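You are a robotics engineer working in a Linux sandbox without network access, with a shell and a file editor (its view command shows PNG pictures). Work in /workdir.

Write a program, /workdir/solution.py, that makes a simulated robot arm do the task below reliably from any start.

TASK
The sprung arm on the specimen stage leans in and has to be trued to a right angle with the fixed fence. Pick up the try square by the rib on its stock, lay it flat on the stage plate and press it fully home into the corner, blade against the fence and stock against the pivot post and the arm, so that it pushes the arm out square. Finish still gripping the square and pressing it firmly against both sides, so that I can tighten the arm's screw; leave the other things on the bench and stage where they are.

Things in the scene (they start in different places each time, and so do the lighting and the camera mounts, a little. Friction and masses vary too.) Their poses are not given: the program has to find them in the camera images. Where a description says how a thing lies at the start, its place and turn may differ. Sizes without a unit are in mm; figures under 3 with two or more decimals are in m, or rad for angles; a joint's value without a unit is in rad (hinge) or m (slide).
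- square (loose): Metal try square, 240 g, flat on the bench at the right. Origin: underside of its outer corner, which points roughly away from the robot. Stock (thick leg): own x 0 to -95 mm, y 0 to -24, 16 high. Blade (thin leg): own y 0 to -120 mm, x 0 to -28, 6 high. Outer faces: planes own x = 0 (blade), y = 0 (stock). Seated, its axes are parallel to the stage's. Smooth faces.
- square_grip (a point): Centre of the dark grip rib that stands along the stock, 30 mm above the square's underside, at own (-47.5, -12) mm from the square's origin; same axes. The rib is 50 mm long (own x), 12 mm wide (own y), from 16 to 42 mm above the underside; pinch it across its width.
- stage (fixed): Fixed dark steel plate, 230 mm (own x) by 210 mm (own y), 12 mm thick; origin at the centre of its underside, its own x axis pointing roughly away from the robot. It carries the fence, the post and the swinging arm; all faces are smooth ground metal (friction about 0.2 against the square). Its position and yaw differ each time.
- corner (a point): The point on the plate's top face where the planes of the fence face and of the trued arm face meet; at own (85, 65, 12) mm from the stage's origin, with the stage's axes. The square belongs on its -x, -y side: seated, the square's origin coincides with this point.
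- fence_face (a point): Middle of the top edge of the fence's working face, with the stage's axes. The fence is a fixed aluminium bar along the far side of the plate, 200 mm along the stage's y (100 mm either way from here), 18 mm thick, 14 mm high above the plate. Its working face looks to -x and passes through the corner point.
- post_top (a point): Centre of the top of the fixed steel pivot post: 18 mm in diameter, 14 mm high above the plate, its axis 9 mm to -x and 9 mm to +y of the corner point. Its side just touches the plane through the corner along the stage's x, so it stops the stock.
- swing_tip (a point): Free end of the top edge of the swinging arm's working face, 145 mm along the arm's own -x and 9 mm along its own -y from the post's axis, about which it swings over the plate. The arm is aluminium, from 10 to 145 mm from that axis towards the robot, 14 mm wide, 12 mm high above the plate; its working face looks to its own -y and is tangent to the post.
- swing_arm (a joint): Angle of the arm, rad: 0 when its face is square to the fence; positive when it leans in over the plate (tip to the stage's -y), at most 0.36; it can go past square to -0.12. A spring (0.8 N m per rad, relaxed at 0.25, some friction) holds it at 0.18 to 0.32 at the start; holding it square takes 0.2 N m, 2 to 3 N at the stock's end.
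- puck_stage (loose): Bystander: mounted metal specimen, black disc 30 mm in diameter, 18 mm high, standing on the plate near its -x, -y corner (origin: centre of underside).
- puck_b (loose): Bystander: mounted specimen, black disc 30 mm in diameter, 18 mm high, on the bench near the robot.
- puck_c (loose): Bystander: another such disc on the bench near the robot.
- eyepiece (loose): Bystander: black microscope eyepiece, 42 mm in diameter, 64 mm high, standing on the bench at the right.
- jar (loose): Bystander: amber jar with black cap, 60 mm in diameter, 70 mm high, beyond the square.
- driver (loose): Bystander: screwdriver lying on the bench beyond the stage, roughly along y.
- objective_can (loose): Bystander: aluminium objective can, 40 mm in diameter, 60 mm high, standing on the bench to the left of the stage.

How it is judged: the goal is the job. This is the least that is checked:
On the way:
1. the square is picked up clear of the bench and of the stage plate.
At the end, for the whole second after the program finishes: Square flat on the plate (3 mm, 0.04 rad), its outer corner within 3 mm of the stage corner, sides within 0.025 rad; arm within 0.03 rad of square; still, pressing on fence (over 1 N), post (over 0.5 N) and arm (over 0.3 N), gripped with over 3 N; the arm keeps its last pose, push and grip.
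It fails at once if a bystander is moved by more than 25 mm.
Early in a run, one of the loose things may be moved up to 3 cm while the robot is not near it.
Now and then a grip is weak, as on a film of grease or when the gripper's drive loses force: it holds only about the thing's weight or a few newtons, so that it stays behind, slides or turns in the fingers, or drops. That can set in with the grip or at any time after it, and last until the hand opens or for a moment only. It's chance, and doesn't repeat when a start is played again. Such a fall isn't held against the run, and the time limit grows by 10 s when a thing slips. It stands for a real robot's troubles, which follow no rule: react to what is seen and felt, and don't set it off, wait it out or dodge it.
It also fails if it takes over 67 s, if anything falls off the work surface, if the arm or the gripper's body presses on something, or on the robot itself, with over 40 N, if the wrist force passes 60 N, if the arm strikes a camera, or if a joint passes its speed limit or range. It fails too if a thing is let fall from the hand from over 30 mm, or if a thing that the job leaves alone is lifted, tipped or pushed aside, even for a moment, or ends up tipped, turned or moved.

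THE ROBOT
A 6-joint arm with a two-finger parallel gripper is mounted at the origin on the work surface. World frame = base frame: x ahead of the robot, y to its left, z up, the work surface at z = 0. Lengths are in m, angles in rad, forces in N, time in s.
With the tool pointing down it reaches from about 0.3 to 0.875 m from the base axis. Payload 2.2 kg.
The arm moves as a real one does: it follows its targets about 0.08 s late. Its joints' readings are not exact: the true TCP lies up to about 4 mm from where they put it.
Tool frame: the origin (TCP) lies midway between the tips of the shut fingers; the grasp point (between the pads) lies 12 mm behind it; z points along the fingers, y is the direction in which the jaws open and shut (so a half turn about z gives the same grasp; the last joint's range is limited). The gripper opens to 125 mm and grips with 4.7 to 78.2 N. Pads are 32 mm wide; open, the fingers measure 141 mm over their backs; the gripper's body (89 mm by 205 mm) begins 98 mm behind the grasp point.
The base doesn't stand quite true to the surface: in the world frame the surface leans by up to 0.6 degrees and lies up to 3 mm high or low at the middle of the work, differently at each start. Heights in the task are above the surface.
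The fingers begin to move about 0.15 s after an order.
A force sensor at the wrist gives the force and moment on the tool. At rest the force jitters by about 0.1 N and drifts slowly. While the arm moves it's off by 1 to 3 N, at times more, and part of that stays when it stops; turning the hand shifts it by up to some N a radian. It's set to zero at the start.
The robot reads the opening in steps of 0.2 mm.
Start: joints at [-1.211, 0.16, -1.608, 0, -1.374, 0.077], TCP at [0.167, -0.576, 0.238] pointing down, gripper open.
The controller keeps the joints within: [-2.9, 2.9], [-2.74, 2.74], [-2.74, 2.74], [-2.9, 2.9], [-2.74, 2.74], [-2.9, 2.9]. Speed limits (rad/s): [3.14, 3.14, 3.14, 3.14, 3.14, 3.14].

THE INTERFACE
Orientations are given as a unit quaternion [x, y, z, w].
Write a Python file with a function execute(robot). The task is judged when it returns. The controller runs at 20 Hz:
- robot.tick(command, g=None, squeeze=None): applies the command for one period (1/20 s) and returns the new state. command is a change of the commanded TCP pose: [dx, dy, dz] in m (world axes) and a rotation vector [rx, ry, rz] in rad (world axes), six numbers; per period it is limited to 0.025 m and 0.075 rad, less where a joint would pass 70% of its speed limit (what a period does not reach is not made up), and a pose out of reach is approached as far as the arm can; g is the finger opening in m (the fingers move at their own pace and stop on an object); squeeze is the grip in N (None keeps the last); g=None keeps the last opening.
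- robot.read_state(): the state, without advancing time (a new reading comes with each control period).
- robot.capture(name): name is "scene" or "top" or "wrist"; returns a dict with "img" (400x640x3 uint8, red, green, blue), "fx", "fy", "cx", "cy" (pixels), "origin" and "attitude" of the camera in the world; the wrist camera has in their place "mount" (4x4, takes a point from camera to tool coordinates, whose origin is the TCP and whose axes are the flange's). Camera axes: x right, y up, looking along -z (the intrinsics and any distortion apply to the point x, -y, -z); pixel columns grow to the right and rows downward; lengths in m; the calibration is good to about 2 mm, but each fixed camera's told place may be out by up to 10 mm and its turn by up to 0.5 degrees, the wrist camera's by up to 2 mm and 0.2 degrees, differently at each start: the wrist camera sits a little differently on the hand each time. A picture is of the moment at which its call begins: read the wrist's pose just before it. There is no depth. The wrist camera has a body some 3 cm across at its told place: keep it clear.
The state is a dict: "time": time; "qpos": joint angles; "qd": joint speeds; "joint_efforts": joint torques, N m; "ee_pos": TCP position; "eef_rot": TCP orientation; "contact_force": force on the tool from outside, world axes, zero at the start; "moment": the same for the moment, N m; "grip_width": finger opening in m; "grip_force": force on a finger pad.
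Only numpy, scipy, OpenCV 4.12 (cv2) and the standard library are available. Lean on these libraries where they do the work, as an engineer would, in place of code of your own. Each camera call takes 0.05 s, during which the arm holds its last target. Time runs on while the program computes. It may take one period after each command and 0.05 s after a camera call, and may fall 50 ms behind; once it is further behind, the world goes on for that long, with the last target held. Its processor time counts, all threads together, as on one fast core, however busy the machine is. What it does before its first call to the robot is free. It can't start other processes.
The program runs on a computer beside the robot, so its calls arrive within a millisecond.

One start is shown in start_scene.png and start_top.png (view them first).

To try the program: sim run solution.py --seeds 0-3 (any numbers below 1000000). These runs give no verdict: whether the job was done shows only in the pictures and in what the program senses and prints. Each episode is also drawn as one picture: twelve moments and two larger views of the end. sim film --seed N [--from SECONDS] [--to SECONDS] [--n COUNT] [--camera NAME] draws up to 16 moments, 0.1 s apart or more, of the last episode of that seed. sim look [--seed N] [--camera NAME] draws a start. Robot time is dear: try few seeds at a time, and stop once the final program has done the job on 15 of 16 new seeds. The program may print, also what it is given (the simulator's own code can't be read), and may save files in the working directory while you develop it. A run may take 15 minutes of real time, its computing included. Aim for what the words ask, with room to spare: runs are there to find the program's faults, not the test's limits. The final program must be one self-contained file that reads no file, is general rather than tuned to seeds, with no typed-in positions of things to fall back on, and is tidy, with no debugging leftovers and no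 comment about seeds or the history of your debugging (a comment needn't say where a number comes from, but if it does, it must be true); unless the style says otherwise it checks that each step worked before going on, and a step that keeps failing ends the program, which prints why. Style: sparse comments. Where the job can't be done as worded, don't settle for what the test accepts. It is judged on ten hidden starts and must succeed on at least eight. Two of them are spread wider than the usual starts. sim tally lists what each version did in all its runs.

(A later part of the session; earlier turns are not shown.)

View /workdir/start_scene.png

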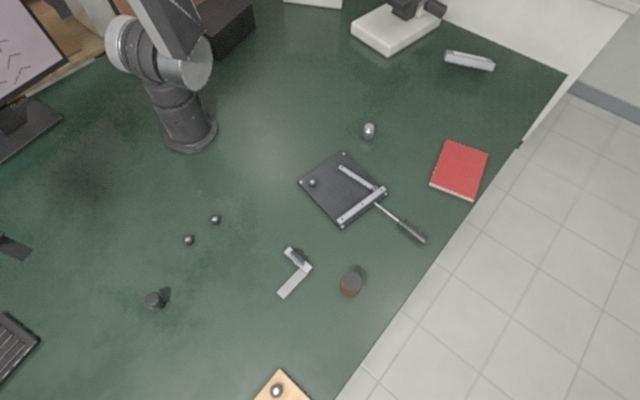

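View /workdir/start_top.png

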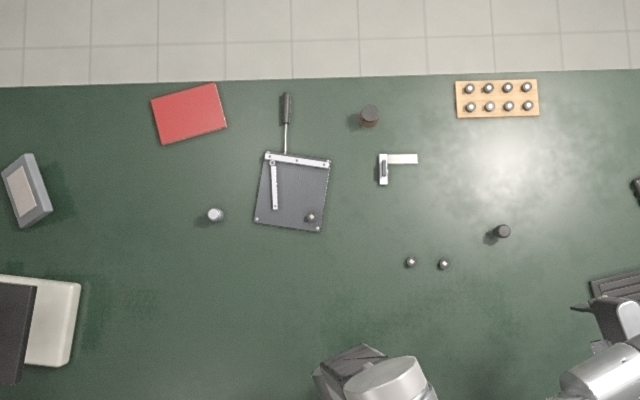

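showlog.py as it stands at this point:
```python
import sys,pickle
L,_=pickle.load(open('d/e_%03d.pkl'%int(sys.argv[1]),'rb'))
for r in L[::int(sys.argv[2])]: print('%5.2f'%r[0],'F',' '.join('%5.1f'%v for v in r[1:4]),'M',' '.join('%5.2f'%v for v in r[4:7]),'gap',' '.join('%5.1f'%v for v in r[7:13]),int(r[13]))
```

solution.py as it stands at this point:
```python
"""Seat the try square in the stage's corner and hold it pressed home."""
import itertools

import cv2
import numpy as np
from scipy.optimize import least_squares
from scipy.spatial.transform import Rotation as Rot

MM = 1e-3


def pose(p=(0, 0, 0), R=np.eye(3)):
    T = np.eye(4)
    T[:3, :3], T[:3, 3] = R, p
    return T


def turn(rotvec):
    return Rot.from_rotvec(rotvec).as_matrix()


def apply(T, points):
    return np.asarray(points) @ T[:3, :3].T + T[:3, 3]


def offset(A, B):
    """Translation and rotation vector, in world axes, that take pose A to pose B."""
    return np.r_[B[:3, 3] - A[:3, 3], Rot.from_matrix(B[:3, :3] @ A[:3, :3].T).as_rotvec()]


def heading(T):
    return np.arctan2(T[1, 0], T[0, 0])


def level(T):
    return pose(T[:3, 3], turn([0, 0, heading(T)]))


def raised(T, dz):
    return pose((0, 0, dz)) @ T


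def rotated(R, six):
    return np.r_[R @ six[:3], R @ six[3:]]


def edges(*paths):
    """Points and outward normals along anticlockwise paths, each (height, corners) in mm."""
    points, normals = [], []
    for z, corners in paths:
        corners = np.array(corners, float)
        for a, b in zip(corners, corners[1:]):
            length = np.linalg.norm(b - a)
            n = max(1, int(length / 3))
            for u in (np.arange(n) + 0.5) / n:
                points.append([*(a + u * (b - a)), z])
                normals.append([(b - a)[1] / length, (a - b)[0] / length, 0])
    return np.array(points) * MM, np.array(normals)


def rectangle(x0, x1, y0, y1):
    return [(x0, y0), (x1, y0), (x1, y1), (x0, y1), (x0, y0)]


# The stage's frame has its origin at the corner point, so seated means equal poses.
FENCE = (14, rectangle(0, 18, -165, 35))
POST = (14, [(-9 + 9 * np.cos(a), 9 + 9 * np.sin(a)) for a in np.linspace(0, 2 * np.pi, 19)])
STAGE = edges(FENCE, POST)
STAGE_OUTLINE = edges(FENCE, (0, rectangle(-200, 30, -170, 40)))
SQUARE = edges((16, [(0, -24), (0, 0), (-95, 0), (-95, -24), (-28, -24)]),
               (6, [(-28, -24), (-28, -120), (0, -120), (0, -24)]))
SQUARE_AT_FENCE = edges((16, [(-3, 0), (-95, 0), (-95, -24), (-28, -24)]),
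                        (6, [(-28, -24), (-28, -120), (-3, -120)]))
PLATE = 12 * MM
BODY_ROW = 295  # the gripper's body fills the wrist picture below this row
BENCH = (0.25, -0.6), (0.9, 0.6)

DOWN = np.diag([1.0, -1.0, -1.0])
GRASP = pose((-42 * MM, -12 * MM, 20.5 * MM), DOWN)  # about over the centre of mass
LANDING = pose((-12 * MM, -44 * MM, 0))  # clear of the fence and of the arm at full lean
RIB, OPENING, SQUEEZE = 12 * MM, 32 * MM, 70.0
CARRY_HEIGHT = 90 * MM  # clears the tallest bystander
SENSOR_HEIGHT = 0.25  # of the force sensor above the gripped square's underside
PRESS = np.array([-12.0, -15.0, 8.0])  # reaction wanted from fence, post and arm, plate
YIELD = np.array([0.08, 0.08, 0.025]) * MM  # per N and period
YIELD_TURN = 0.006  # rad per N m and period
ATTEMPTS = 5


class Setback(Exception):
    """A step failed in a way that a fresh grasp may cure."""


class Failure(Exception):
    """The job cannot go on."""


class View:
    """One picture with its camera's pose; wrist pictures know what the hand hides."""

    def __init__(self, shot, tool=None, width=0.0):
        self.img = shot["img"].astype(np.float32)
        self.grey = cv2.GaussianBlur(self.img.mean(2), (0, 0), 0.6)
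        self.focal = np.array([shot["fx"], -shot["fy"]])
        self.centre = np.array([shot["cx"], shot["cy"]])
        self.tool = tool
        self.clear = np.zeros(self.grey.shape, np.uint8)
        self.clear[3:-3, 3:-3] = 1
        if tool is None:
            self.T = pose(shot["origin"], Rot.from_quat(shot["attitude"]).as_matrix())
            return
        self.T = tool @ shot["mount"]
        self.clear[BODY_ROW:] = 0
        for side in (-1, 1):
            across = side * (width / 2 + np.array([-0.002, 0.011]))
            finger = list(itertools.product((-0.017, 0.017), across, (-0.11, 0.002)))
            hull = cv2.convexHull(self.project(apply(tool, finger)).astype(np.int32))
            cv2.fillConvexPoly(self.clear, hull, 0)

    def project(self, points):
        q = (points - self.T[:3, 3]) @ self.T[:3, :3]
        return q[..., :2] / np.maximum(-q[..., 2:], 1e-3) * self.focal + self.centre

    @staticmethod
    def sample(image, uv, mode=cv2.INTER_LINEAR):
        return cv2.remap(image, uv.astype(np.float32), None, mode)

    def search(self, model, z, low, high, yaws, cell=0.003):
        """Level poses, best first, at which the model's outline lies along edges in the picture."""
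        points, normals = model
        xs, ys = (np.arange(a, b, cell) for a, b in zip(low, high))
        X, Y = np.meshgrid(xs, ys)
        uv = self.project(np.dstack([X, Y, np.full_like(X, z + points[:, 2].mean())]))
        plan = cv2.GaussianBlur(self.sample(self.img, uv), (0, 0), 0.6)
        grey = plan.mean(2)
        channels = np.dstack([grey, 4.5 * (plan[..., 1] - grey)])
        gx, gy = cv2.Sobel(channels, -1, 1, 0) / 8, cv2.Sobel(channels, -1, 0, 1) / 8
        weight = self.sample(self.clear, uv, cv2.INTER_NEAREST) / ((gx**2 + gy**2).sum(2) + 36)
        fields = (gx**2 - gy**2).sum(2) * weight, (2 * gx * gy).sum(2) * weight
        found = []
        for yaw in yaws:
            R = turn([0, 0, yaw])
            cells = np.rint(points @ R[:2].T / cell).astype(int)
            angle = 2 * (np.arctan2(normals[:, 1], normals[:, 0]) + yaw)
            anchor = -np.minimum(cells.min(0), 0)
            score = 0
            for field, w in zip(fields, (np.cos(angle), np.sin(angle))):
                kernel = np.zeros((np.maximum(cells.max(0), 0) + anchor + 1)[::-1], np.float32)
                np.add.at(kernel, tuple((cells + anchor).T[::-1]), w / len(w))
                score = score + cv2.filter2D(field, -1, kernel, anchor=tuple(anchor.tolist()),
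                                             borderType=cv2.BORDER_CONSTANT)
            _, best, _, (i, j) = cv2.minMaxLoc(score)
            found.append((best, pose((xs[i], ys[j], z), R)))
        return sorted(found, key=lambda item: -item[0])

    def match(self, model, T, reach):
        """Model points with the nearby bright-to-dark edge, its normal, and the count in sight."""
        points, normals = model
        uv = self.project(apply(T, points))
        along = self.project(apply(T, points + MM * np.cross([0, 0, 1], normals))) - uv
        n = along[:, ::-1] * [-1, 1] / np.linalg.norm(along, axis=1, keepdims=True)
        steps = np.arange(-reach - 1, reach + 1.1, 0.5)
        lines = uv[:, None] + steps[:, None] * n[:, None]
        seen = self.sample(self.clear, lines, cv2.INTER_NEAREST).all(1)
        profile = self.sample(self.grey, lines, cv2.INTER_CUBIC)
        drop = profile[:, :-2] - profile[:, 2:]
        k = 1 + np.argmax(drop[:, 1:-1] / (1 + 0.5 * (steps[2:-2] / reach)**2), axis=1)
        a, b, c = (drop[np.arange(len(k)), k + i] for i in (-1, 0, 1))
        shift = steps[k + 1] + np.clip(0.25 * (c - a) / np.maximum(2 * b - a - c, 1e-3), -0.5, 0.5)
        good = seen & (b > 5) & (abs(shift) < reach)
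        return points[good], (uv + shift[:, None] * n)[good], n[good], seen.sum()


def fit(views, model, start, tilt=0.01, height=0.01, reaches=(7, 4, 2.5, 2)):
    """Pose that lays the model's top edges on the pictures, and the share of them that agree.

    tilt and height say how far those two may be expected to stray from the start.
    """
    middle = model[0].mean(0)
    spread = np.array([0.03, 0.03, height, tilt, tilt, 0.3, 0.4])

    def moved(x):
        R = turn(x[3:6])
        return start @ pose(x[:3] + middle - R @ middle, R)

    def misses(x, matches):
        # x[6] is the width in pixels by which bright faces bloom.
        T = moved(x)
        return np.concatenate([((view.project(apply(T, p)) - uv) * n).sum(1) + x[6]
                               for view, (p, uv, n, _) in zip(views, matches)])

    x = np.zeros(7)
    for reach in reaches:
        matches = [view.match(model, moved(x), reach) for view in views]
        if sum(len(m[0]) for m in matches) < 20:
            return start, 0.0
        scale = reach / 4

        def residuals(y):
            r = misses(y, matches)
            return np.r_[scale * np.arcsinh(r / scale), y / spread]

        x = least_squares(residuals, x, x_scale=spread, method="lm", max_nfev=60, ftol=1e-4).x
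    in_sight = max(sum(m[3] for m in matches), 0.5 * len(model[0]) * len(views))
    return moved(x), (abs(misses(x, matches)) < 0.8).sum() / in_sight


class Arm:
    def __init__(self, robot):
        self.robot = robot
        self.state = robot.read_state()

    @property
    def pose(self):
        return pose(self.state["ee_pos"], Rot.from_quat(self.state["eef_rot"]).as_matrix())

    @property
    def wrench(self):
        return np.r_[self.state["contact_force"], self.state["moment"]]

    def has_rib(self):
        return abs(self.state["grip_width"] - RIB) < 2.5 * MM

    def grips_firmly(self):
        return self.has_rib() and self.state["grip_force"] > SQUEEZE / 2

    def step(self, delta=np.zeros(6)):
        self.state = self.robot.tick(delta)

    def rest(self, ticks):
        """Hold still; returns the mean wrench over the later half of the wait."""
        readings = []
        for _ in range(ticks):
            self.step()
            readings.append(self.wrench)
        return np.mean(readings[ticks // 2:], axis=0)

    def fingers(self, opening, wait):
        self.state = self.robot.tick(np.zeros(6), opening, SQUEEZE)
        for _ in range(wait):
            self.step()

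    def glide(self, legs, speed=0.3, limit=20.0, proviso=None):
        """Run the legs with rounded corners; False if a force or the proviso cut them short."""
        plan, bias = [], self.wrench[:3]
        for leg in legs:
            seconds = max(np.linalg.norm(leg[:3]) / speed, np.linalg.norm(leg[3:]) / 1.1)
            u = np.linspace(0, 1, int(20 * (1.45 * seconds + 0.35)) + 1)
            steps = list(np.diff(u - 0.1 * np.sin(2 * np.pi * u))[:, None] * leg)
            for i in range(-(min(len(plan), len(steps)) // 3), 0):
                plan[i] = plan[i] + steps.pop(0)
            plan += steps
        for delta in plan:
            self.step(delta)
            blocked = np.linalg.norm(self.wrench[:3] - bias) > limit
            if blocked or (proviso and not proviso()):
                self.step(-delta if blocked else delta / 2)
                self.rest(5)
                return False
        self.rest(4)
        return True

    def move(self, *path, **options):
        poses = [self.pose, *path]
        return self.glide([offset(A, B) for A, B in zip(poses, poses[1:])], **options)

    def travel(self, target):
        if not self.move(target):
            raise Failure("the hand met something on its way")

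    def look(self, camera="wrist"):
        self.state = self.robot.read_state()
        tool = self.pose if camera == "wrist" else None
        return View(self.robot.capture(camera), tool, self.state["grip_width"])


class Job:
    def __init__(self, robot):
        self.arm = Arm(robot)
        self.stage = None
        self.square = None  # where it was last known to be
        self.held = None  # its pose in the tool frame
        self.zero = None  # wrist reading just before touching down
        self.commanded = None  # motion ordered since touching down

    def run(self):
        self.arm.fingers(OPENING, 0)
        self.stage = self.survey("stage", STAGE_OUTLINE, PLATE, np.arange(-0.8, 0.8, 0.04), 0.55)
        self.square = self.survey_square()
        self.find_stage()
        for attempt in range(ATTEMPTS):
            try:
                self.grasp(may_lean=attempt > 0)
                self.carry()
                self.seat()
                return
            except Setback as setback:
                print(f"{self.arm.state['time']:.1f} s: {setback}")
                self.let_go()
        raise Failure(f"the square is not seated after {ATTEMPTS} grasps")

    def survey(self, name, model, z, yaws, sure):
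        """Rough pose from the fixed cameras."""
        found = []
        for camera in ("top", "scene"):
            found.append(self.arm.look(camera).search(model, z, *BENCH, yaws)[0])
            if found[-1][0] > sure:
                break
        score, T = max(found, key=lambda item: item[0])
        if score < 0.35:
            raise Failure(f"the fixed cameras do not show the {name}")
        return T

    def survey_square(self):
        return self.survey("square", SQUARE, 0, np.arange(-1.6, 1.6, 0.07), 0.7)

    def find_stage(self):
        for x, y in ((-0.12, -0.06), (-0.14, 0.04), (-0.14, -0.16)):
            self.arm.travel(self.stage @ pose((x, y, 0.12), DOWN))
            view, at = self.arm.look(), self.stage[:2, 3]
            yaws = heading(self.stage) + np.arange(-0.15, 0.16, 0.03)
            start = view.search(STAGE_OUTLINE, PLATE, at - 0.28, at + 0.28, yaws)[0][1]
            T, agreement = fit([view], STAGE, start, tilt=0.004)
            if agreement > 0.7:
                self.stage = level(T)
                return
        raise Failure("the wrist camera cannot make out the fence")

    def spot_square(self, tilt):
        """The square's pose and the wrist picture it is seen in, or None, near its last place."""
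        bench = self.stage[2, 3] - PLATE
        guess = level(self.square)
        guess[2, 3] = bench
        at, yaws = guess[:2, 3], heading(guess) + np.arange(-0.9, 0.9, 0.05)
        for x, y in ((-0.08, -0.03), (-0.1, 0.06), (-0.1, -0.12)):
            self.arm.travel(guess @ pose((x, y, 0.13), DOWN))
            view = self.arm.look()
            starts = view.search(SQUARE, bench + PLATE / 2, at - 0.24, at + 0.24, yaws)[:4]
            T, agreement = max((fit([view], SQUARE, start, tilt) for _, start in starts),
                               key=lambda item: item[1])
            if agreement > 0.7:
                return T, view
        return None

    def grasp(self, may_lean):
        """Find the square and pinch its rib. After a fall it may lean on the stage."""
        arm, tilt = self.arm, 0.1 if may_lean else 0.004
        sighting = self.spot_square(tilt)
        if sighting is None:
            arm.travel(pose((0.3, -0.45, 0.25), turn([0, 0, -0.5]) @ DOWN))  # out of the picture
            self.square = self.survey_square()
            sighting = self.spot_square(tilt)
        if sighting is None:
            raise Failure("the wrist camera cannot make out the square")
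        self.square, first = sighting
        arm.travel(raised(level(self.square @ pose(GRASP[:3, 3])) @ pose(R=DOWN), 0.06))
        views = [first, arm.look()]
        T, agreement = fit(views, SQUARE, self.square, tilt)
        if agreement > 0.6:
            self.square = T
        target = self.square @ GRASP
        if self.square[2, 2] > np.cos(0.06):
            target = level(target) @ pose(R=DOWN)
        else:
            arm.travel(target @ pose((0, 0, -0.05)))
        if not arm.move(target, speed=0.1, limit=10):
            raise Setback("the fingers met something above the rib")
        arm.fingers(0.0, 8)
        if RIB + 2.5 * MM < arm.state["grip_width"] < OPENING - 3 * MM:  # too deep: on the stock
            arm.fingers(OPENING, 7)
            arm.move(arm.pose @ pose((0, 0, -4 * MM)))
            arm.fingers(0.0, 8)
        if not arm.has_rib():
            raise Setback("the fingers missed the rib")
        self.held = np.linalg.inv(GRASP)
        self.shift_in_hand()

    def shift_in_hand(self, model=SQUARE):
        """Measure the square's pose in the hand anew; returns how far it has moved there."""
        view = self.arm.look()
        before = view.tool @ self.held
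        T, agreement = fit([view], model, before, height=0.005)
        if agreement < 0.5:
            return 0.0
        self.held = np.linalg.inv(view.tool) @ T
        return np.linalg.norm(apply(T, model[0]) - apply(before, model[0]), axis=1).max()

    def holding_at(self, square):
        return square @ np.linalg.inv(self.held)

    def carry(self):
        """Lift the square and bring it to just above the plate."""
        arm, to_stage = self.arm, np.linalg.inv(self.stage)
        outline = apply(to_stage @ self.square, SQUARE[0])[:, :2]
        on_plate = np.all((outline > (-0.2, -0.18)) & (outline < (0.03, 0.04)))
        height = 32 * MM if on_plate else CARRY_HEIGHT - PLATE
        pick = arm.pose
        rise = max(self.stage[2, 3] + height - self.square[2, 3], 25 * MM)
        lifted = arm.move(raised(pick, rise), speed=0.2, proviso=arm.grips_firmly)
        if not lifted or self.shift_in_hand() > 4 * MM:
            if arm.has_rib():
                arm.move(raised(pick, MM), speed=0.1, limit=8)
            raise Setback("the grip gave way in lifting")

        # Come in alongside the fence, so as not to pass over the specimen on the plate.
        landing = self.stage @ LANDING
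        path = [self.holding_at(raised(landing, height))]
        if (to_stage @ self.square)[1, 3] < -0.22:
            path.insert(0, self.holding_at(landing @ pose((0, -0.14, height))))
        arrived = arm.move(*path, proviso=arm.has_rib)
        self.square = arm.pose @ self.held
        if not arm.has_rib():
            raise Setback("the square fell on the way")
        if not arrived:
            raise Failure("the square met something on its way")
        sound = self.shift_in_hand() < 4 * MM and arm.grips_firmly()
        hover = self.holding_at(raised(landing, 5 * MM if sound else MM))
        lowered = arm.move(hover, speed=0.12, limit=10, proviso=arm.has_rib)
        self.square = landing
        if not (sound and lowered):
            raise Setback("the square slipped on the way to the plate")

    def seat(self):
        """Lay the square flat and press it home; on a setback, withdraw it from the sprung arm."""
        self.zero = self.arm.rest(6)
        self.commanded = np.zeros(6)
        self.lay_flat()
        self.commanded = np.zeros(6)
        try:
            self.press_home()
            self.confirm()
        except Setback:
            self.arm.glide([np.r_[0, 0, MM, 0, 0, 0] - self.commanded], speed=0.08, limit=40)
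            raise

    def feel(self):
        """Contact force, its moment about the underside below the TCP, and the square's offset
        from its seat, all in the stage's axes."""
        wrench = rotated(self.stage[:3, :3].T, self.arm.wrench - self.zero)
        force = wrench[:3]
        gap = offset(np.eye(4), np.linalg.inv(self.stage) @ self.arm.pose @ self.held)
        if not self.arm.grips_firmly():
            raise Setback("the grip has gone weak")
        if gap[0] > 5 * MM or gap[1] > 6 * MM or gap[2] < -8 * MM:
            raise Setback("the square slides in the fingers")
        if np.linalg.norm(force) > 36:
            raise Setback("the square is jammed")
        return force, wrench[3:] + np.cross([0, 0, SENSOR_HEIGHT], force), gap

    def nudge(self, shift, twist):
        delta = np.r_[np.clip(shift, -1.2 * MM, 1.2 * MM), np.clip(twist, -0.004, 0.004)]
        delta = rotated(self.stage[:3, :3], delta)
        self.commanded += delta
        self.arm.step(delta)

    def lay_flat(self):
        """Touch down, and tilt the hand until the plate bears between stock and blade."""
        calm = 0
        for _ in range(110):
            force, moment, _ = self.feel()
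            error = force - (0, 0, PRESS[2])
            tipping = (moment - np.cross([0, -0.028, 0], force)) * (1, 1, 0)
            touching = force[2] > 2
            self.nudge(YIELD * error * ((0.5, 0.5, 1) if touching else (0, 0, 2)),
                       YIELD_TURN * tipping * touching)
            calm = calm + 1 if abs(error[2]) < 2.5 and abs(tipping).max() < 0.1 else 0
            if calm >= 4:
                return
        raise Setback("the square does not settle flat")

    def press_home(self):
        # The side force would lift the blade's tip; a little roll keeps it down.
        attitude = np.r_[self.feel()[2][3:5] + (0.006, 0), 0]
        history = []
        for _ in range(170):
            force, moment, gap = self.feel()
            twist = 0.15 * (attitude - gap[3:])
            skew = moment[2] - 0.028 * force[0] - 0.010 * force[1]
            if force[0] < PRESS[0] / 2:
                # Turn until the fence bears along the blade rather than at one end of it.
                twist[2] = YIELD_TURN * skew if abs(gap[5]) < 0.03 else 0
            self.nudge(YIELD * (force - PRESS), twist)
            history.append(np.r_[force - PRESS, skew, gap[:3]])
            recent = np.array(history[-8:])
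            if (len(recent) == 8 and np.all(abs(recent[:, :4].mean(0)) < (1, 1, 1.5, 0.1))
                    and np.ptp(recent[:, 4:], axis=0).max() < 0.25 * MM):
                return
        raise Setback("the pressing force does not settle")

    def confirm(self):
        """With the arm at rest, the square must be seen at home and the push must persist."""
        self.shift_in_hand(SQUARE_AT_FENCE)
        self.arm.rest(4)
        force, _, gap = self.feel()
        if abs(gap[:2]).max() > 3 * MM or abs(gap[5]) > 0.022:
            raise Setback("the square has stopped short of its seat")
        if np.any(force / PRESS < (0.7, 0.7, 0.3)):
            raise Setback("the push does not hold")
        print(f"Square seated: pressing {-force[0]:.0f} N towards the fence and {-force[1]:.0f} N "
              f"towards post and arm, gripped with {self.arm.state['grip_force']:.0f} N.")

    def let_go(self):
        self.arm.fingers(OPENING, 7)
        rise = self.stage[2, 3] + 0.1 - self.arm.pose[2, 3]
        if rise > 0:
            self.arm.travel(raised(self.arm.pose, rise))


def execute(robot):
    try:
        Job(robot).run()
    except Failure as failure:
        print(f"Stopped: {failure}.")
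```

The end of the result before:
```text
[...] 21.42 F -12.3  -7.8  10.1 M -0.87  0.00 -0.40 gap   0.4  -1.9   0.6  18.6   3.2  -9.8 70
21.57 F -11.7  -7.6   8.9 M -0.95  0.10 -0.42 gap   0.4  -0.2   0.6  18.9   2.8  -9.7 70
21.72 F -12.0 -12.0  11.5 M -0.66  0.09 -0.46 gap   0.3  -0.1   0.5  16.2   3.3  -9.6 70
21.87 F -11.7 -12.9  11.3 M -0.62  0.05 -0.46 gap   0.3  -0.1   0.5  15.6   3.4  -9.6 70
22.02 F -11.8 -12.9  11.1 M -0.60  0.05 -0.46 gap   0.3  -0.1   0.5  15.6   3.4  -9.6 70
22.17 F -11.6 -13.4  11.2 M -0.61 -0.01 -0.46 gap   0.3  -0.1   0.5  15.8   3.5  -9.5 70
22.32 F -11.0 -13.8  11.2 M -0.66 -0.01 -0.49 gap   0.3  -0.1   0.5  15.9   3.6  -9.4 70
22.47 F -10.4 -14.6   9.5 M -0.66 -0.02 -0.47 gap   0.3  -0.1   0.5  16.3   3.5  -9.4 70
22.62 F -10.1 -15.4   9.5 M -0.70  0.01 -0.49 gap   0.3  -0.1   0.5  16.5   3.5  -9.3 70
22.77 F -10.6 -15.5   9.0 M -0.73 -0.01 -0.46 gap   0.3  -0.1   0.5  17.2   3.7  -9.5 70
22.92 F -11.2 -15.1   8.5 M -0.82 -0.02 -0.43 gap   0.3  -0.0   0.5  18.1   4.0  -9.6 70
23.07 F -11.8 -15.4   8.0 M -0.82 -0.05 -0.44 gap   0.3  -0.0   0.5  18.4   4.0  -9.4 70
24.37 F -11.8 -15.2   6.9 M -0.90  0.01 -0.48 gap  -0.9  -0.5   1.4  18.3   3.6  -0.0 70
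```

```bash
cd /workdir; cat > showpic.py <<'E'
import sys,pickle,cv2,numpy as np
_,P=pickle.load(open('d/e_%03d.pkl'%int(sys.argv[1]),'rb'))
I=[p[0][...,::-1] for p in P if p[4] is not None]
I=[cv2.resize(i[40:320,170:520],None,fx=1.4,fy=1.4,interpolation=cv2.INTER_CUBIC) for i in I]
while len(I)%4: I.append(I[0]*0)
cv2.imwrite('d/m.png',np.vstack([np.hstack(I[i:i+4]) for i in range(0,len(I),4)]))
E
python3 showpic.py 0; python3 showlog.py 1 4
cat > t3.py <<'E'
from solution import *
import pickle,sys
np.set_printoptions(precision=1,suppress=True,linewidth=170)
def mk(p):
    v=View.__new__(View); v.img=p[0].astype(np.float32); v.grey=cv2.GaussianBlur(v.img.mean(2),(0,0),.6); v.T,v.focal,v.centre,v.tool,v.clear=p[1:]; return v
if __name__=='__main__':
  for n in sys.argv[1:]:
    _,P=pickle.load(open('d/e_%03d.pkl'%int(n),'rb'))
    for i,p in enumerate(P[-5:]):
        v=mk(p); S=v.tool@np.linalg.inv(GRASP)
        T,q=fit([v],SQUARE if i<3 else SQUARE_AT_FENCE,S,height=.005); print(n,i,offset(np.eye(4),np.linalg.inv(S)@T)*1000,round(q,2))
E
python3 t3.py 0 1
```

View /workdir/d/m.png

View /workdir/pics/film_7_0.png

```text
16.48 F  -0.4  -0.1  -0.1 M  0.04 -0.06 -0.00 gap -12.1 -43.4   5.1   0.8  -0.0   0.3 69
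16.68 F   0.2   0.2   0.3 M -0.05  0.03 -0.02 gap -11.4 -43.1   4.8   1.2  -1.6   0.4 69
16.88 F   0.1  -0.1  -0.2 M  0.01  0.03 -0.01 gap -12.2 -43.4   2.5   0.7  -0.0   0.3 69
17.08 F  -0.1  -0.1  -0.2 M  0.02 -0.03 -0.01 gap -12.1 -43.4   0.8   0.8  -0.0   0.3 69
17.28 F  -0.7   0.0   7.1 M -0.01  0.03 -0.01 gap -11.4 -43.2   0.5   1.1  -2.1   0.6 70
17.48 F   0.3  -1.2   8.5 M -0.11  0.15  0.01 gap -11.2 -42.6   0.6   3.8  -3.5   2.7 69
17.68 F  -0.2  -0.3   9.3 M -0.35  0.01 -0.01 gap -11.2 -42.5   0.6   7.5  -3.0   2.8 70
17.88 F   0.2  -0.4   9.0 M -0.32 -0.04  0.02 gap -11.2 -42.5   0.6   7.3  -2.0   2.6 70
18.08 F   0.0   0.8   8.1 M -0.22 -0.00  0.05 gap -11.1 -42.6   0.6   6.1  -2.3   0.8 70
18.23 F  -0.1   0.7   7.9 M -0.19 -0.05  0.05 gap -11.1 -42.6   0.6   5.6  -2.4   0.6 70
18.43 F  -1.0  -1.3   9.0 M -0.16 -0.06 -0.04 gap  -8.4 -40.3   0.6   5.7  -2.3   0.6 70
18.63 F  -0.8  -1.5   8.7 M -0.37 -0.02 -0.07 gap  -5.0 -36.3   0.6   8.6  -2.2   0.1 70
18.83 F  -1.1  -0.9   8.9 M -0.58 -0.11 -0.04 gap  -1.5 -31.9   0.6  10.3  -2.2   0.1 70
19.03 F  -6.3  -4.0  13.8 M -0.36 -0.40 -0.08 gap  -0.7 -29.1   0.5   8.5   3.4  -0.2 70
19.23 F  -6.8  -4.6  13.0 M -0.30 -0.20 -0.12 gap  -0.7 -26.1   0.5   9.0   4.7   1.3 70
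19.43 F  -7.8  -4.3  12.4 M -0.44 -0.21 -0.19 gap  -0.8 -23.0   0.5   9.8   4.0   3.3 70
19.63 F  -9.5  -4.6  12.7 M -0.47 -0.27 -0.28 gap  -0.8 -19.9   0.6  10.2   3.3   3.9 70
19.83 F  -9.4  -5.7  11.8 M -0.46 -0.10 -0.32 gap  -0.8 -17.2   0.6  10.5   1.8   4.2 70
20.03 F -10.5  -5.9  11.6 M -0.55 -0.19 -0.32 gap  -0.8 -14.6   0.6  10.8   1.0   4.2 70
20.23 F -10.1  -5.5  10.8 M -0.70 -0.04 -0.34 gap  -0.8 -11.8   0.6  11.1   0.1   4.3 70
20.43 F -10.3  -6.1  10.1 M -0.66  0.04 -0.37 gap  -0.8  -9.0   0.7  11.2  -0.2   4.4 70
20.63 F -11.1  -7.0  10.5 M -0.49 -0.09 -0.35 gap  -0.8  -6.4   0.7  11.3  -0.4   4.4 70
20.83 F -11.3  -7.3  10.1 M -0.47 -0.07 -0.38 gap  -0.8  -3.9   0.7  11.3  -0.9   4.6 70
21.03 F -11.1  -7.0   9.4 M -0.58  0.01 -0.39 gap  -0.8  -1.6   0.7  11.2  -1.3   4.6 70
21.23 F -11.7  -7.4   9.3 M -0.58 -0.03 -0.40 gap  -0.8   0.7   0.7  11.0  -1.4   4.6 70
21.43 F -12.0 -11.7  10.5 M -0.44 -0.01 -0.43 gap  -0.8   0.7   0.7   8.4  -1.2   4.8 70
21.63 F -11.5 -12.4  10.4 M -0.35  0.05 -0.43 gap  -0.8   0.7   0.7   8.3  -1.2   4.9 70
21.83 F -11.3 -13.4  10.6 M -0.43  0.00 -0.46 gap  -0.8   0.7   0.7   8.6  -1.1   5.1 70
22.03 F -11.6 -14.5  11.1 M -0.53  0.02 -0.47 gap  -0.8   0.7   0.7   9.0  -1.1   5.3 70
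22.23 F -11.2 -16.0   9.1 M -0.50  0.06 -0.50 gap  -0.8   0.8   0.7   9.5  -1.4   5.5 70
22.43 F -11.3 -16.9   7.9 M -0.53  0.07 -0.52 gap  -0.8   0.8   0.7  10.1  -1.5   5.6 70
0 0 [ 0.3 -0.5  0.4  0.5  0.4  3.9] 1.0
0 1 [ 0.6 -0.4  0.6 -2.6 -1.7  3.8] 0.95
0 2 [  1.3  -1.2  -0.6   3.4   1.7 -10.9] 0.86
0 3 [-0.1 -1.8  0.  -0.1 -0.1 -0.9] 0.9
0 4 [-0.  -1.8  0.  -0.2 -0.  -1.4] 0.9
1 0 [-0.8  0.8 -1.   1.4  0.7  1.9] 1.0
1 1 [-0.6  1.  -0.8 -0.1  0.8 -0.4] 0.99
1 2 [-1.3  0.7 -1.5  0.4 -1.6  4.4] 0.91
1 3 [-1.2 -0.  -1.3  0.3  0.4 -1.4] 0.9
1 4 [-1.2 -0.  -1.2  0.3  0.3 -1.7] 0.9
```

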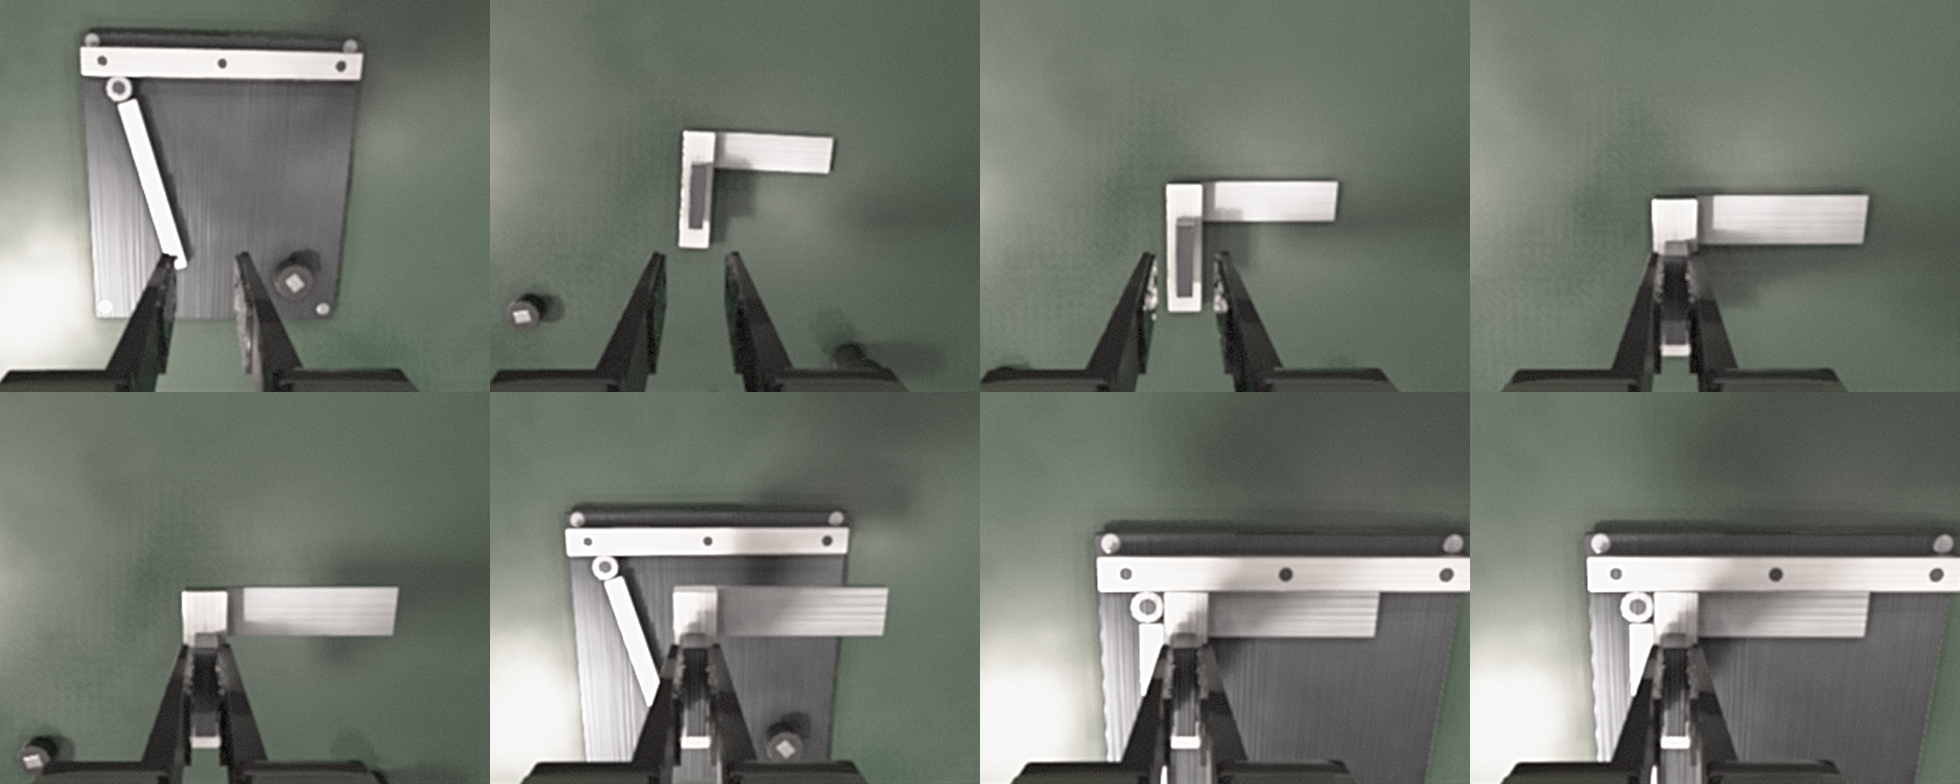

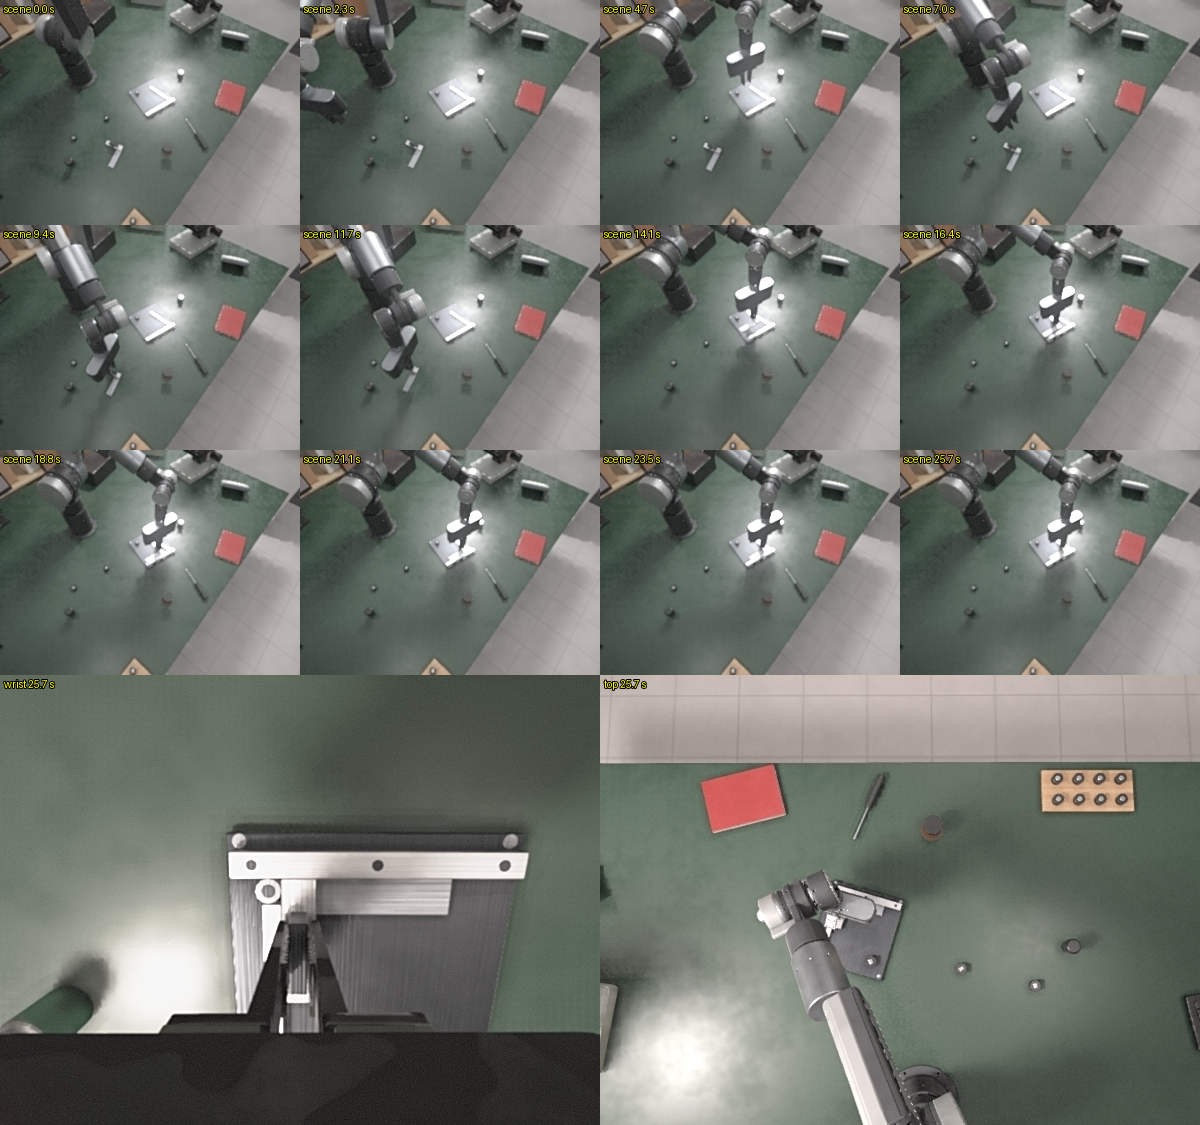

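```bash
cd /workdir; python3 - <<'E'
s=open('solution.py').read()
s=s.replace('''        """Measure the square's pose in the hand anew; returns how far it has moved there."""''','''        """Measure the square's place in the hand anew; returns how far it has moved there."""''')
s=s.replace('''        self.held = np.linalg.inv(view.tool) @ T
        return np.linalg.norm(apply(T, model[0]) - apply(before, model[0]), axis=1).max()
''','''        shifts = apply(T, model[0]) - apply(before, model[0])
        # The pads set its direction better than the picture can.
        self.held = np.linalg.inv(view.tool) @ pose(shifts.mean(0)) @ before
        return np.linalg.norm(shifts, axis=1).max()
''')
s=s.replace("shift_in_hand() > 4 * MM","shift_in_hand() > 5 * MM").replace("shift_in_hand() < 4 * MM","shift_in_hand() < 5 * MM")
s=s.replace("(0.006, 0)","(0.002, 0)")
open('solution.py','w').write(s)
E
cat solution.py dev_tail.py > dev.py; sim run dev.py --seeds 2-9
```

```text
seed 2: ran (26.92 s, 0.72 s of it while the program computed)
  peaks (forces smoothed over 0.04 s; joint_speed as a share of its limit): {'wrist_N': 20.42, 'joint_speed': 0.25}
  printed:
      find_stage 5.2 0.96 
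      spot_square 7.7 1.00 1.00 1.00 1.00 
      shift_in_hand 10.6 1.00 shift 0.9
      grasp 10.6  
      shift_in_hand 11.8 0.99 shift 0.4
      shift_in_hand 14.3 0.91 shift 1.4
      lay_flat 19.1  
      press_home 24.3  
      shift_in_hand 24.3 0.88 shift 1.6
    Square seated: pressing 12 N towards the fence and 16 N towards post and arm, gripped with 70 N.
      hold [-11.88 -15.54   7.2 ] [-0.38  0.03 -0.46] [-1.12  0.26  0.47 10.56  0.69  3.67]
      hold [-11.85 -15.62   7.17] [-0.37  0.03 -0.47] [-1.09  0.27  0.51 10.61  0.64  3.65]
      saved 4
seed 3: ran (23.74 s, 0.69 s of it while the program computed)
  peaks (forces smoothed over 0.04 s; joint_speed as a share of its limit): {'wrist_N': 20.62, 'joint_speed': 0.38}
  printed:
      find_stage 4.8 0.97 
      spot_square 6.9 1.00 1.00 1.00 1.00 
      shift_in_hand 9.8 1.00 shift 1.4
      grasp 9.8  
      shift_in_hand 11.0 0.92 shift 0.7
      shift_in_hand 13.0 0.91 shift 0.5
      lay_flat 16.9  
      press_home 21.1  
      shift_in_hand 21.1 0.90 shift 1.4
    Square seated: pressing 11 N towards the fence and 16 N towards post and arm, gripped with 70 N.
      hold [-10.94 -15.8    9.7 ] [-0.42  0.13 -0.48] [-0.72  0.21 -0.22 10.1  -1.79  4.17]
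      hold [-11.12 -15.74   9.63] [-0.42  0.06 -0.47] [-0.74  0.17 -0.23 10.08 -1.76  4.17]
      saved 2
seed 4: ran (26.35 s, 0.7 s of it while the program computed)
  peaks (forces smoothed over 0.04 s; joint_speed as a share of its limit): {'wrist_N': 20.46, 'joint_speed': 0.38}
  printed:
      find_stage 5.5 0.91 
      spot_square 8.4 1.00 1.00 1.00 1.00 
      shift_in_hand 11.3 1.00 shift 1.0
      grasp 11.3  
      shift_in_hand 12.5 0.97 shift 0.3
      shift_in_hand 15.3 0.90 shift 1.2
      lay_flat 18.9  
      press_home 23.8  
      shift_in_hand 23.8 0.90 shift 1.2
    Square seated: pressing 12 N towards the fence and 15 N towards post and arm, gripped with 70 N.
      hold [-11.63 -15.24   8.26] [-0.48  0.07 -0.47] [-1.63 -0.25 -0.58  5.43 -3.06  2.52]
      hold [-11.8  -15.19   8.43] [-0.5   0.04 -0.46] [-1.63 -0.26 -0.58  5.42 -3.04  2.48]
      saved 3
seed 5: ran (26.68 s, 0.73 s of it while the program computed)
  peaks (forces smoothed over 0.04 s; joint_speed as a share of its limit): {'wrist_N': 20.75, 'joint_speed': 0.26}
  printed:
      find_stage 5.5 0.96 
      spot_square 8.1 0.99 0.99 0.99 0.99 
      shift_in_hand 10.9 1.00 shift 2.3
      grasp 10.9  
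      shift_in_hand 12.2 0.94 shift 0.3
      shift_in_hand 14.9 0.78 shift 3.2
      lay_flat 19.5  
      press_home 24.1  
      shift_in_hand 24.1 0.90 shift 2.3
    Square seated: pressing 12 N towards the fence and 16 N towards post and arm, gripped with 70 N.
      hold [-11.88 -15.76   7.38] [-0.44 -0.02 -0.47] [-1.39  0.41  0.62 11.93 -3.21  4.66]
      hold [-11.5  -15.64   7.6 ] [-0.47  0.08 -0.47] [-1.39  0.38  0.61 11.9  -3.18  4.64]
      saved 5
seed 6: ran (25.37 s, 0.67 s of it while the program computed)
  peaks (forces smoothed over 0.04 s; joint_speed as a share of its limit): {'wrist_N': 20.01, 'joint_speed': 0.3}
  printed:
      find_stage 5.3 0.93 
      spot_square 7.7 1.00 1.00 1.00 1.00 
      shift_in_hand 10.7 1.00 shift 2.7
      grasp 10.7  
      shift_in_hand 11.9 1.00 shift 0.6
      shift_in_hand 14.3 0.93 shift 1.2
      lay_flat 17.8  
      press_home 22.8  
      shift_in_hand 22.8 0.90 shift 1.5
    Square seated: pressing 12 N towards the fence and 15 N towards post and arm, gripped with 70 N.
      hold [-11.73 -15.25   7.77] [-0.47 -0.01 -0.47] [-1.89 -0.62  1.29  9.3   2.85  2.26]
      hold [-11.54 -15.1    7.57] [-0.5   0.05 -0.46] [-1.91 -0.63  1.28  9.27  2.87  2.28]
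      saved 6
seed 7: ran (26.46 s, 0.66 s of it while the program computed)
  peaks (forces smoothed over 0.04 s; joint_speed as a share of its limit): {'wrist_N': 20.3, 'joint_speed': 0.27}
  printed:
      find_stage 5.4 0.96 
      spot_square 8.1 1.00 1.00 1.00 1.00 
      shift_in_hand 11.0 1.00 shift 0.9
      grasp 11.0  
      shift_in_hand 12.2 1.00 shift 0.5
      shift_in_hand 14.9 0.93 shift 0.9
      lay_flat 18.8  
      press_home 23.9  
      shift_in_hand 23.9 0.90 shift 1.5
    Square seated: pressing 12 N towards the fence and 15 N towards post and arm, gripped with 70 N.
      hold [-11.87 -15.66   7.57] [-0.43  0.1  -0.46] [-1.31 -0.4   1.36 15.16  1.67  2.39]
      hold [-11.72 -15.65   7.5 ] [-0.45  0.13 -0.48] [-1.31 -0.39  1.37 15.19  1.65  2.41]
      saved 7
seed 8: ran (25.89 s, 0.69 s of it while the program computed)
  peaks (forces smoothed over 0.04 s; joint_speed as a share of its limit): {'wrist_N': 20.64, 'joint_speed': 0.25}
  printed:
      find_stage 5.3 0.96 
      spot_square 7.7 0.98 0.98 0.98 0.98 
      shift_in_hand 10.6 0.93 shift 1.6
      grasp 10.6  
      shift_in_hand 11.8 0.90 shift 1.2
      shift_in_hand 14.5 0.91 shift 0.9
      lay_flat 18.9  
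      press_home 23.3  
      shift_in_hand 23.3 0.86 shift 1.8
    Square seated: pressing 12 N towards the fence and 17 N towards post and arm, gripped with 70 N.
      hold [-11.75 -16.74   6.82] [-0.44  0.03 -0.54] [-1.74  0.74  0.64  3.79  1.05  6.88]
      hold [-11.97 -16.82   6.97] [-0.4  -0.03 -0.53] [-1.74  0.75  0.65  3.81  1.03  6.87]
      saved 8
seed 9: ran (24.48 s, 0.68 s of it while the program computed)
  peaks (forces smoothed over 0.04 s; joint_speed as a share of its limit): {'wrist_N': 20.48, 'joint_speed': 0.22}
  printed:
      find_stage 5.2 0.98 
      spot_square 7.2 1.00 1.00 1.00 1.00 
      shift_in_hand 10.1 1.00 shift 3.1
      grasp 10.1  
      shift_in_hand 11.3 0.99 shift 0.6
      shift_in_hand 13.5 0.87 shift 1.5
      lay_flat 17.9  
      press_home 21.9  
      shift_in_hand 21.9 0.86 shift 1.1
    Square seated: pressing 12 N towards the fence and 16 N towards post and arm, gripped with 70 N.
      hold [-11.56 -15.83   8.06] [-0.51  0.06 -0.52] [-1.03  0.72  0.14  3.69  3.87  2.87]
      hold [-11.81 -16.29   8.1 ] [-0.38 -0.01 -0.5 ] [-1.03  0.72  0.15  3.67  3.88  2.9 ]
      saved 9
seed 2 drawn, picture: /workdir/pics/film_15_2.png
seed 3 drawn, picture: /workdir/pics/film_15_3.png
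seed 4 drawn, picture: /workdir/pics/film_15_4.png
seed 5 drawn, picture: /workdir/pics/film_15_5.png
seed 6 drawn, picture: /workdir/pics/film_15_6.png
seed 7 drawn, picture: /workdir/pics/film_15_7.png
seed 8 drawn, picture: /workdir/pics/film_15_8.png
seed 9 drawn, picture: /workdir/pics/film_15_9.png
8 run
```

```bash
cd /workdir; python3 showlog.py 4 2 | head -36
cat > fault_tail.py <<'E'

class Faulty:
    def __init__(s,r): s.r=r; s.j=None; s.phase=0; s.n=0; s.weak=False
    def capture(s,n): return s.r.capture(n)
    def fake(s,st):
        if s.weak and FAULT[0]=='grease' and st['grip_force']>1: st=dict(st,grip_force=70.)
        return st
    def read_state(s): return s.fake(s.r.read_state())
    def tick(s,d,g=None,sq=None):
        j=s.j
        if s.phase==0 and j.held is not None:
            p=(np.linalg.inv(j.stage)@j.arm.pose@j.held)[:3,3]
            if p[1]>FAULT[1] and (p[2]>.05 or FAULT[1]>-.04):
                s.phase=1; print('  FAULT',j.arm.state['time'],p*1000)
                if FAULT[0]=='drop': g=.0135
                else: sq=4.7; s.weak=True
        elif s.phase==1:
            s.n+=1
            if g is not None: s.phase=2; s.weak=False
            elif FAULT[0]=='drop' and s.n==6: g=0.; s.phase=2
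        return s.fake(s.r.tick(d,g,sq))
_init=Job.__init__
def _i(self,robot):
    f=Faulty(robot); f.j=self; _init(self,f)
Job.__init__=_i
_g=Job.grasp
def _gg(self,**k):
    try: _g(self,**k)
    finally: print('  square in stage',offset(np.eye(4),np.linalg.inv(self.stage)@self.square)*1000)
Job.grasp=_gg
E
cat > mkf.sh <<'E'
(cat solution.py dev_tail.py; echo "FAULT=('$1',$2)"; cat fault_tail.py) > fault.py; sim run fault.py --seeds $3 | grep -v -e hold -e shift_in
E
bash mkf.sh drop -0.29 2; bash mkf.sh drop -0.24 4; bash mkf.sh grease -0.03 3
```

```text
16.02 F  -0.1  -0.2  -0.0 M  0.03 -0.02  0.01 gap -11.9 -43.5   5.3   0.4  -0.4   0.5 69
16.12 F  -0.3  -0.2  -0.2 M  0.01 -0.05  0.00 gap -11.7 -43.4   5.3   0.6  -0.8   0.5 69
16.23 F   0.1  -0.2   0.1 M  0.07  0.02  0.01 gap -11.2 -43.1   4.9   1.3  -1.8   0.5 69
16.32 F   0.3   0.0  -0.1 M -0.03  0.08  0.01 gap -11.8 -43.4   3.6   0.6  -0.7   0.5 69
16.43 F   0.2   0.0  -0.3 M -0.01  0.06 -0.01 gap -11.9 -43.6   2.6   0.4  -0.5   0.5 69
16.52 F   0.3  -0.3  -0.3 M  0.07  0.07  0.01 gap -11.8 -43.5   1.8   0.5  -0.6   0.5 69
16.62 F  -0.2   0.1  -0.4 M -0.06 -0.05 -0.00 gap -11.9 -43.5   0.9   0.5  -0.5   0.5 69
16.73 F  -0.2  -0.4  -0.5 M  0.10 -0.05  0.01 gap -11.9 -43.5   0.1   0.6  -0.4   0.4 69
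16.82 F  -0.2   0.1   4.1 M  0.04  0.03  0.01 gap -11.6 -43.3  -0.3   0.8  -0.9   0.6 69
16.93 F  -1.5  -1.3   6.5 M  0.10 -0.06  0.01 gap -11.6 -43.3  -0.4   0.8  -0.8   0.5 69
17.02 F  -0.3  -2.4  11.0 M  0.03  0.20  0.01 gap -11.4 -42.9  -0.3   2.6  -1.8   2.5 69
17.12 F  -0.3  -2.2   9.7 M  0.01  0.03  0.02 gap -11.4 -42.7  -0.3   6.6  -1.3   3.2 69
17.23 F  -0.9  -0.7   9.8 M -0.38 -0.14  0.02 gap -11.4 -42.6  -0.4  10.6   0.3   3.2 70
17.32 F  -0.0  -0.3   8.5 M -0.55 -0.04  0.03 gap -11.4 -42.5  -0.3  12.6  -0.8   3.0 70
17.43 F  -0.4   0.6   8.4 M -0.46  0.01  0.08 gap -11.3 -42.6  -0.2  12.4  -1.6   1.7 70
17.52 F  -0.2   0.2   7.4 M -0.28  0.15  0.07 gap -11.2 -42.7  -0.2  10.1  -2.6   1.1 69
17.62 F  -0.0   0.2   9.7 M -0.16  0.20  0.07 gap -11.2 -42.7  -0.3   9.1  -2.1   1.1 69
17.73 F  -0.7  -0.2   9.2 M -0.08 -0.09  0.02 gap -11.2 -42.8  -0.4   8.1  -0.4   1.5 69
17.82 F   0.1  -1.0   8.9 M -0.18 -0.14 -0.07 gap -11.3 -42.7  -0.4   8.4   0.1   2.0 69
17.93 F   0.3  -1.0   7.0 M -0.20 -0.15 -0.06 gap -11.3 -42.7  -0.4   9.3   0.1   2.1 69
18.02 F   1.0  -0.6   7.7 M -0.28  0.07 -0.02 gap -11.3 -42.6  -0.3  10.2  -1.3   2.6 70
18.12 F   1.0   0.1   8.1 M -0.34  0.09  0.02 gap -11.4 -42.6  -0.3  10.6  -1.8   3.0 70
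18.23 F   0.9   0.2   9.2 M -0.32  0.13  0.03 gap -11.3 -42.6  -0.3  10.6  -1.7   3.0 70
18.32 F   0.5   0.3   9.6 M -0.31 -0.01  0.04 gap -11.4 -42.6  -0.3   9.9  -0.6   3.0 70
18.43 F  -0.1   0.1   9.5 M -0.24 -0.20  0.05 gap -11.4 -42.7  -0.4   9.3   0.3   2.8 69
18.52 F  -0.0   0.3   9.0 M -0.31 -0.20  0.09 gap -11.4 -42.7  -0.4   9.3   0.3   2.3 69
18.62 F   0.3   1.1   7.6 M -0.24 -0.01  0.06 gap -11.3 -42.8  -0.3   9.4  -0.6   0.5 69
18.73 F   0.4   1.2   8.0 M -0.24  0.12  0.01 gap -11.2 -43.0  -0.3   9.0  -1.6  -0.6 69
18.82 F   0.3   1.1   8.0 M -0.20  0.13  0.01 gap -11.2 -43.0  -0.3   9.0  -1.5  -0.8 69
18.93 F  -0.1   1.0   9.1 M -0.20  0.08  0.01 gap -11.2 -43.0  -0.3   8.9  -1.4  -0.7 69
19.02 F  -0.2   0.5   9.0 M -0.17 -0.02 -0.05 gap -11.3 -43.0  -0.3   8.6  -0.7  -0.4 69
19.07 F  -0.1   0.2   8.8 M -0.14 -0.06 -0.07 gap -11.3 -43.0  -0.3   8.7  -0.5  -0.3 69
19.18 F  -1.5  -1.2   9.8 M -0.15 -0.29 -0.06 gap -11.3 -43.0  -0.4   8.0   0.7  -0.1 69
19.27 F  -1.4  -2.2  10.6 M  0.04 -0.20 -0.05 gap  -9.7 -41.9  -0.4   7.6   1.9  -0.3 69
19.38 F  -1.7  -1.8   9.6 M -0.18 -0.29 -0.05 gap  -7.9 -40.1  -0.4   8.3   1.1  -0.4 69
19.48 F  -1.5  -2.0  10.0 M -0.19 -0.23 -0.05 gap  -6.2 -38.1  -0.3   8.9   0.7  -0.4 69
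seed 2: ran (31.77 s, 0.72 s of it while the program computed)
  peaks (forces smoothed over 0.04 s; joint_speed as a share of its limit): {'wrist_N': 20.83, 'joint_speed': 0.25}
  printed:
      find_stage 5.2 0.97 
      spot_square 7.6 1.00 1.00 1.00 1.00 
      grasp 10.5  
      square in stage [ 115.7  -394.41  -15.07   -0.86   -1.53 -123.68]
      FAULT 12.65 [  47.94 -282.53   79.77]
    13.4 s: the square fell on the way
      spot_square 15.2 1.00 1.00 1.00 1.00 
      grasp 18.0  
      square in stage [  -8.42 -213.03  -14.41   -0.91  -26.73  147.17]
      lay_flat 24.1  
      press_home 29.2  
    Square seated: pressing 12 N towards the fence and 16 N towards post and arm, gripped with 70 N.
      saved 10
seed 2 drawn, picture: /workdir/pics/film_16_2.png
1 run
seed 4: ran (40.03 s, 0.82 s of it while the program computed)
  peaks (forces smoothed over 0.04 s; joint_speed as a share of its limit): {'wrist_N': 21.01, 'joint_speed': 0.38}
  printed:
      find_stage 5.4 0.92 
      spot_square 8.3 1.00 1.00 1.00 1.00 
      grasp 11.3  
      square in stage [  17.54 -469.56  -11.38    0.25    2.32  771.63]
    12.2 s: the grip gave way in lifting
      spot_square 14.3 1.00 1.00 1.00 1.00 
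      grasp 17.2  
      square in stage [  18.38 -470.18  -12.68  -14.04   18.69  773.49]
      FAULT 19.8917 [  -5.03 -235.79   79.69]
    20.7 s: the square fell on the way
      spot_square 22.4 1.00 1.00 1.00 1.00 
      grasp 25.3  
      square in stage [   7.52 -196.52  -11.75    1.84   -2.32 -137.48]
      lay_flat 32.5  
      press_home 37.4  
    Square seated: pressing 12 N towards the fence and 15 N towards post and arm, gripped with 70 N.
      saved 11
seed 4 drawn, picture: /workdir/pics/film_17_4.png
1 run
seed 3: ran (37.0 s, 0.75 s of it while the program computed)
  peaks (forces smoothed over 0.04 s; joint_speed as a share of its limit): {'wrist_N': 20.11, 'joint_speed': 0.38}
  printed:
      find_stage 4.8 0.97 
      spot_square 6.8 1.00 1.00 1.00 1.00 
      grasp 9.8  
      square in stage [ -18.65 -306.71  -14.07   -1.4    -1.73  552.62]
      lay_flat 17.0  
      FAULT 17.825 [ -0.44 -29.72  -1.59]
      press_home 19.3  
    20.8 s: the square slides in the fingers
      spot_square 22.8 1.00 1.00 1.00 1.00 
      grasp 25.6  
      square in stage [-16.99 -42.19   0.5    8.24 -25.78  -3.73]
      lay_flat 30.5  
      press_home 34.4  
    Square seated: pressing 11 N towards the fence and 16 N towards post and arm, gripped with 70 N.
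      saved 12
seed 3 drawn, picture: /workdir/pics/film_18_3.png
1 run
```

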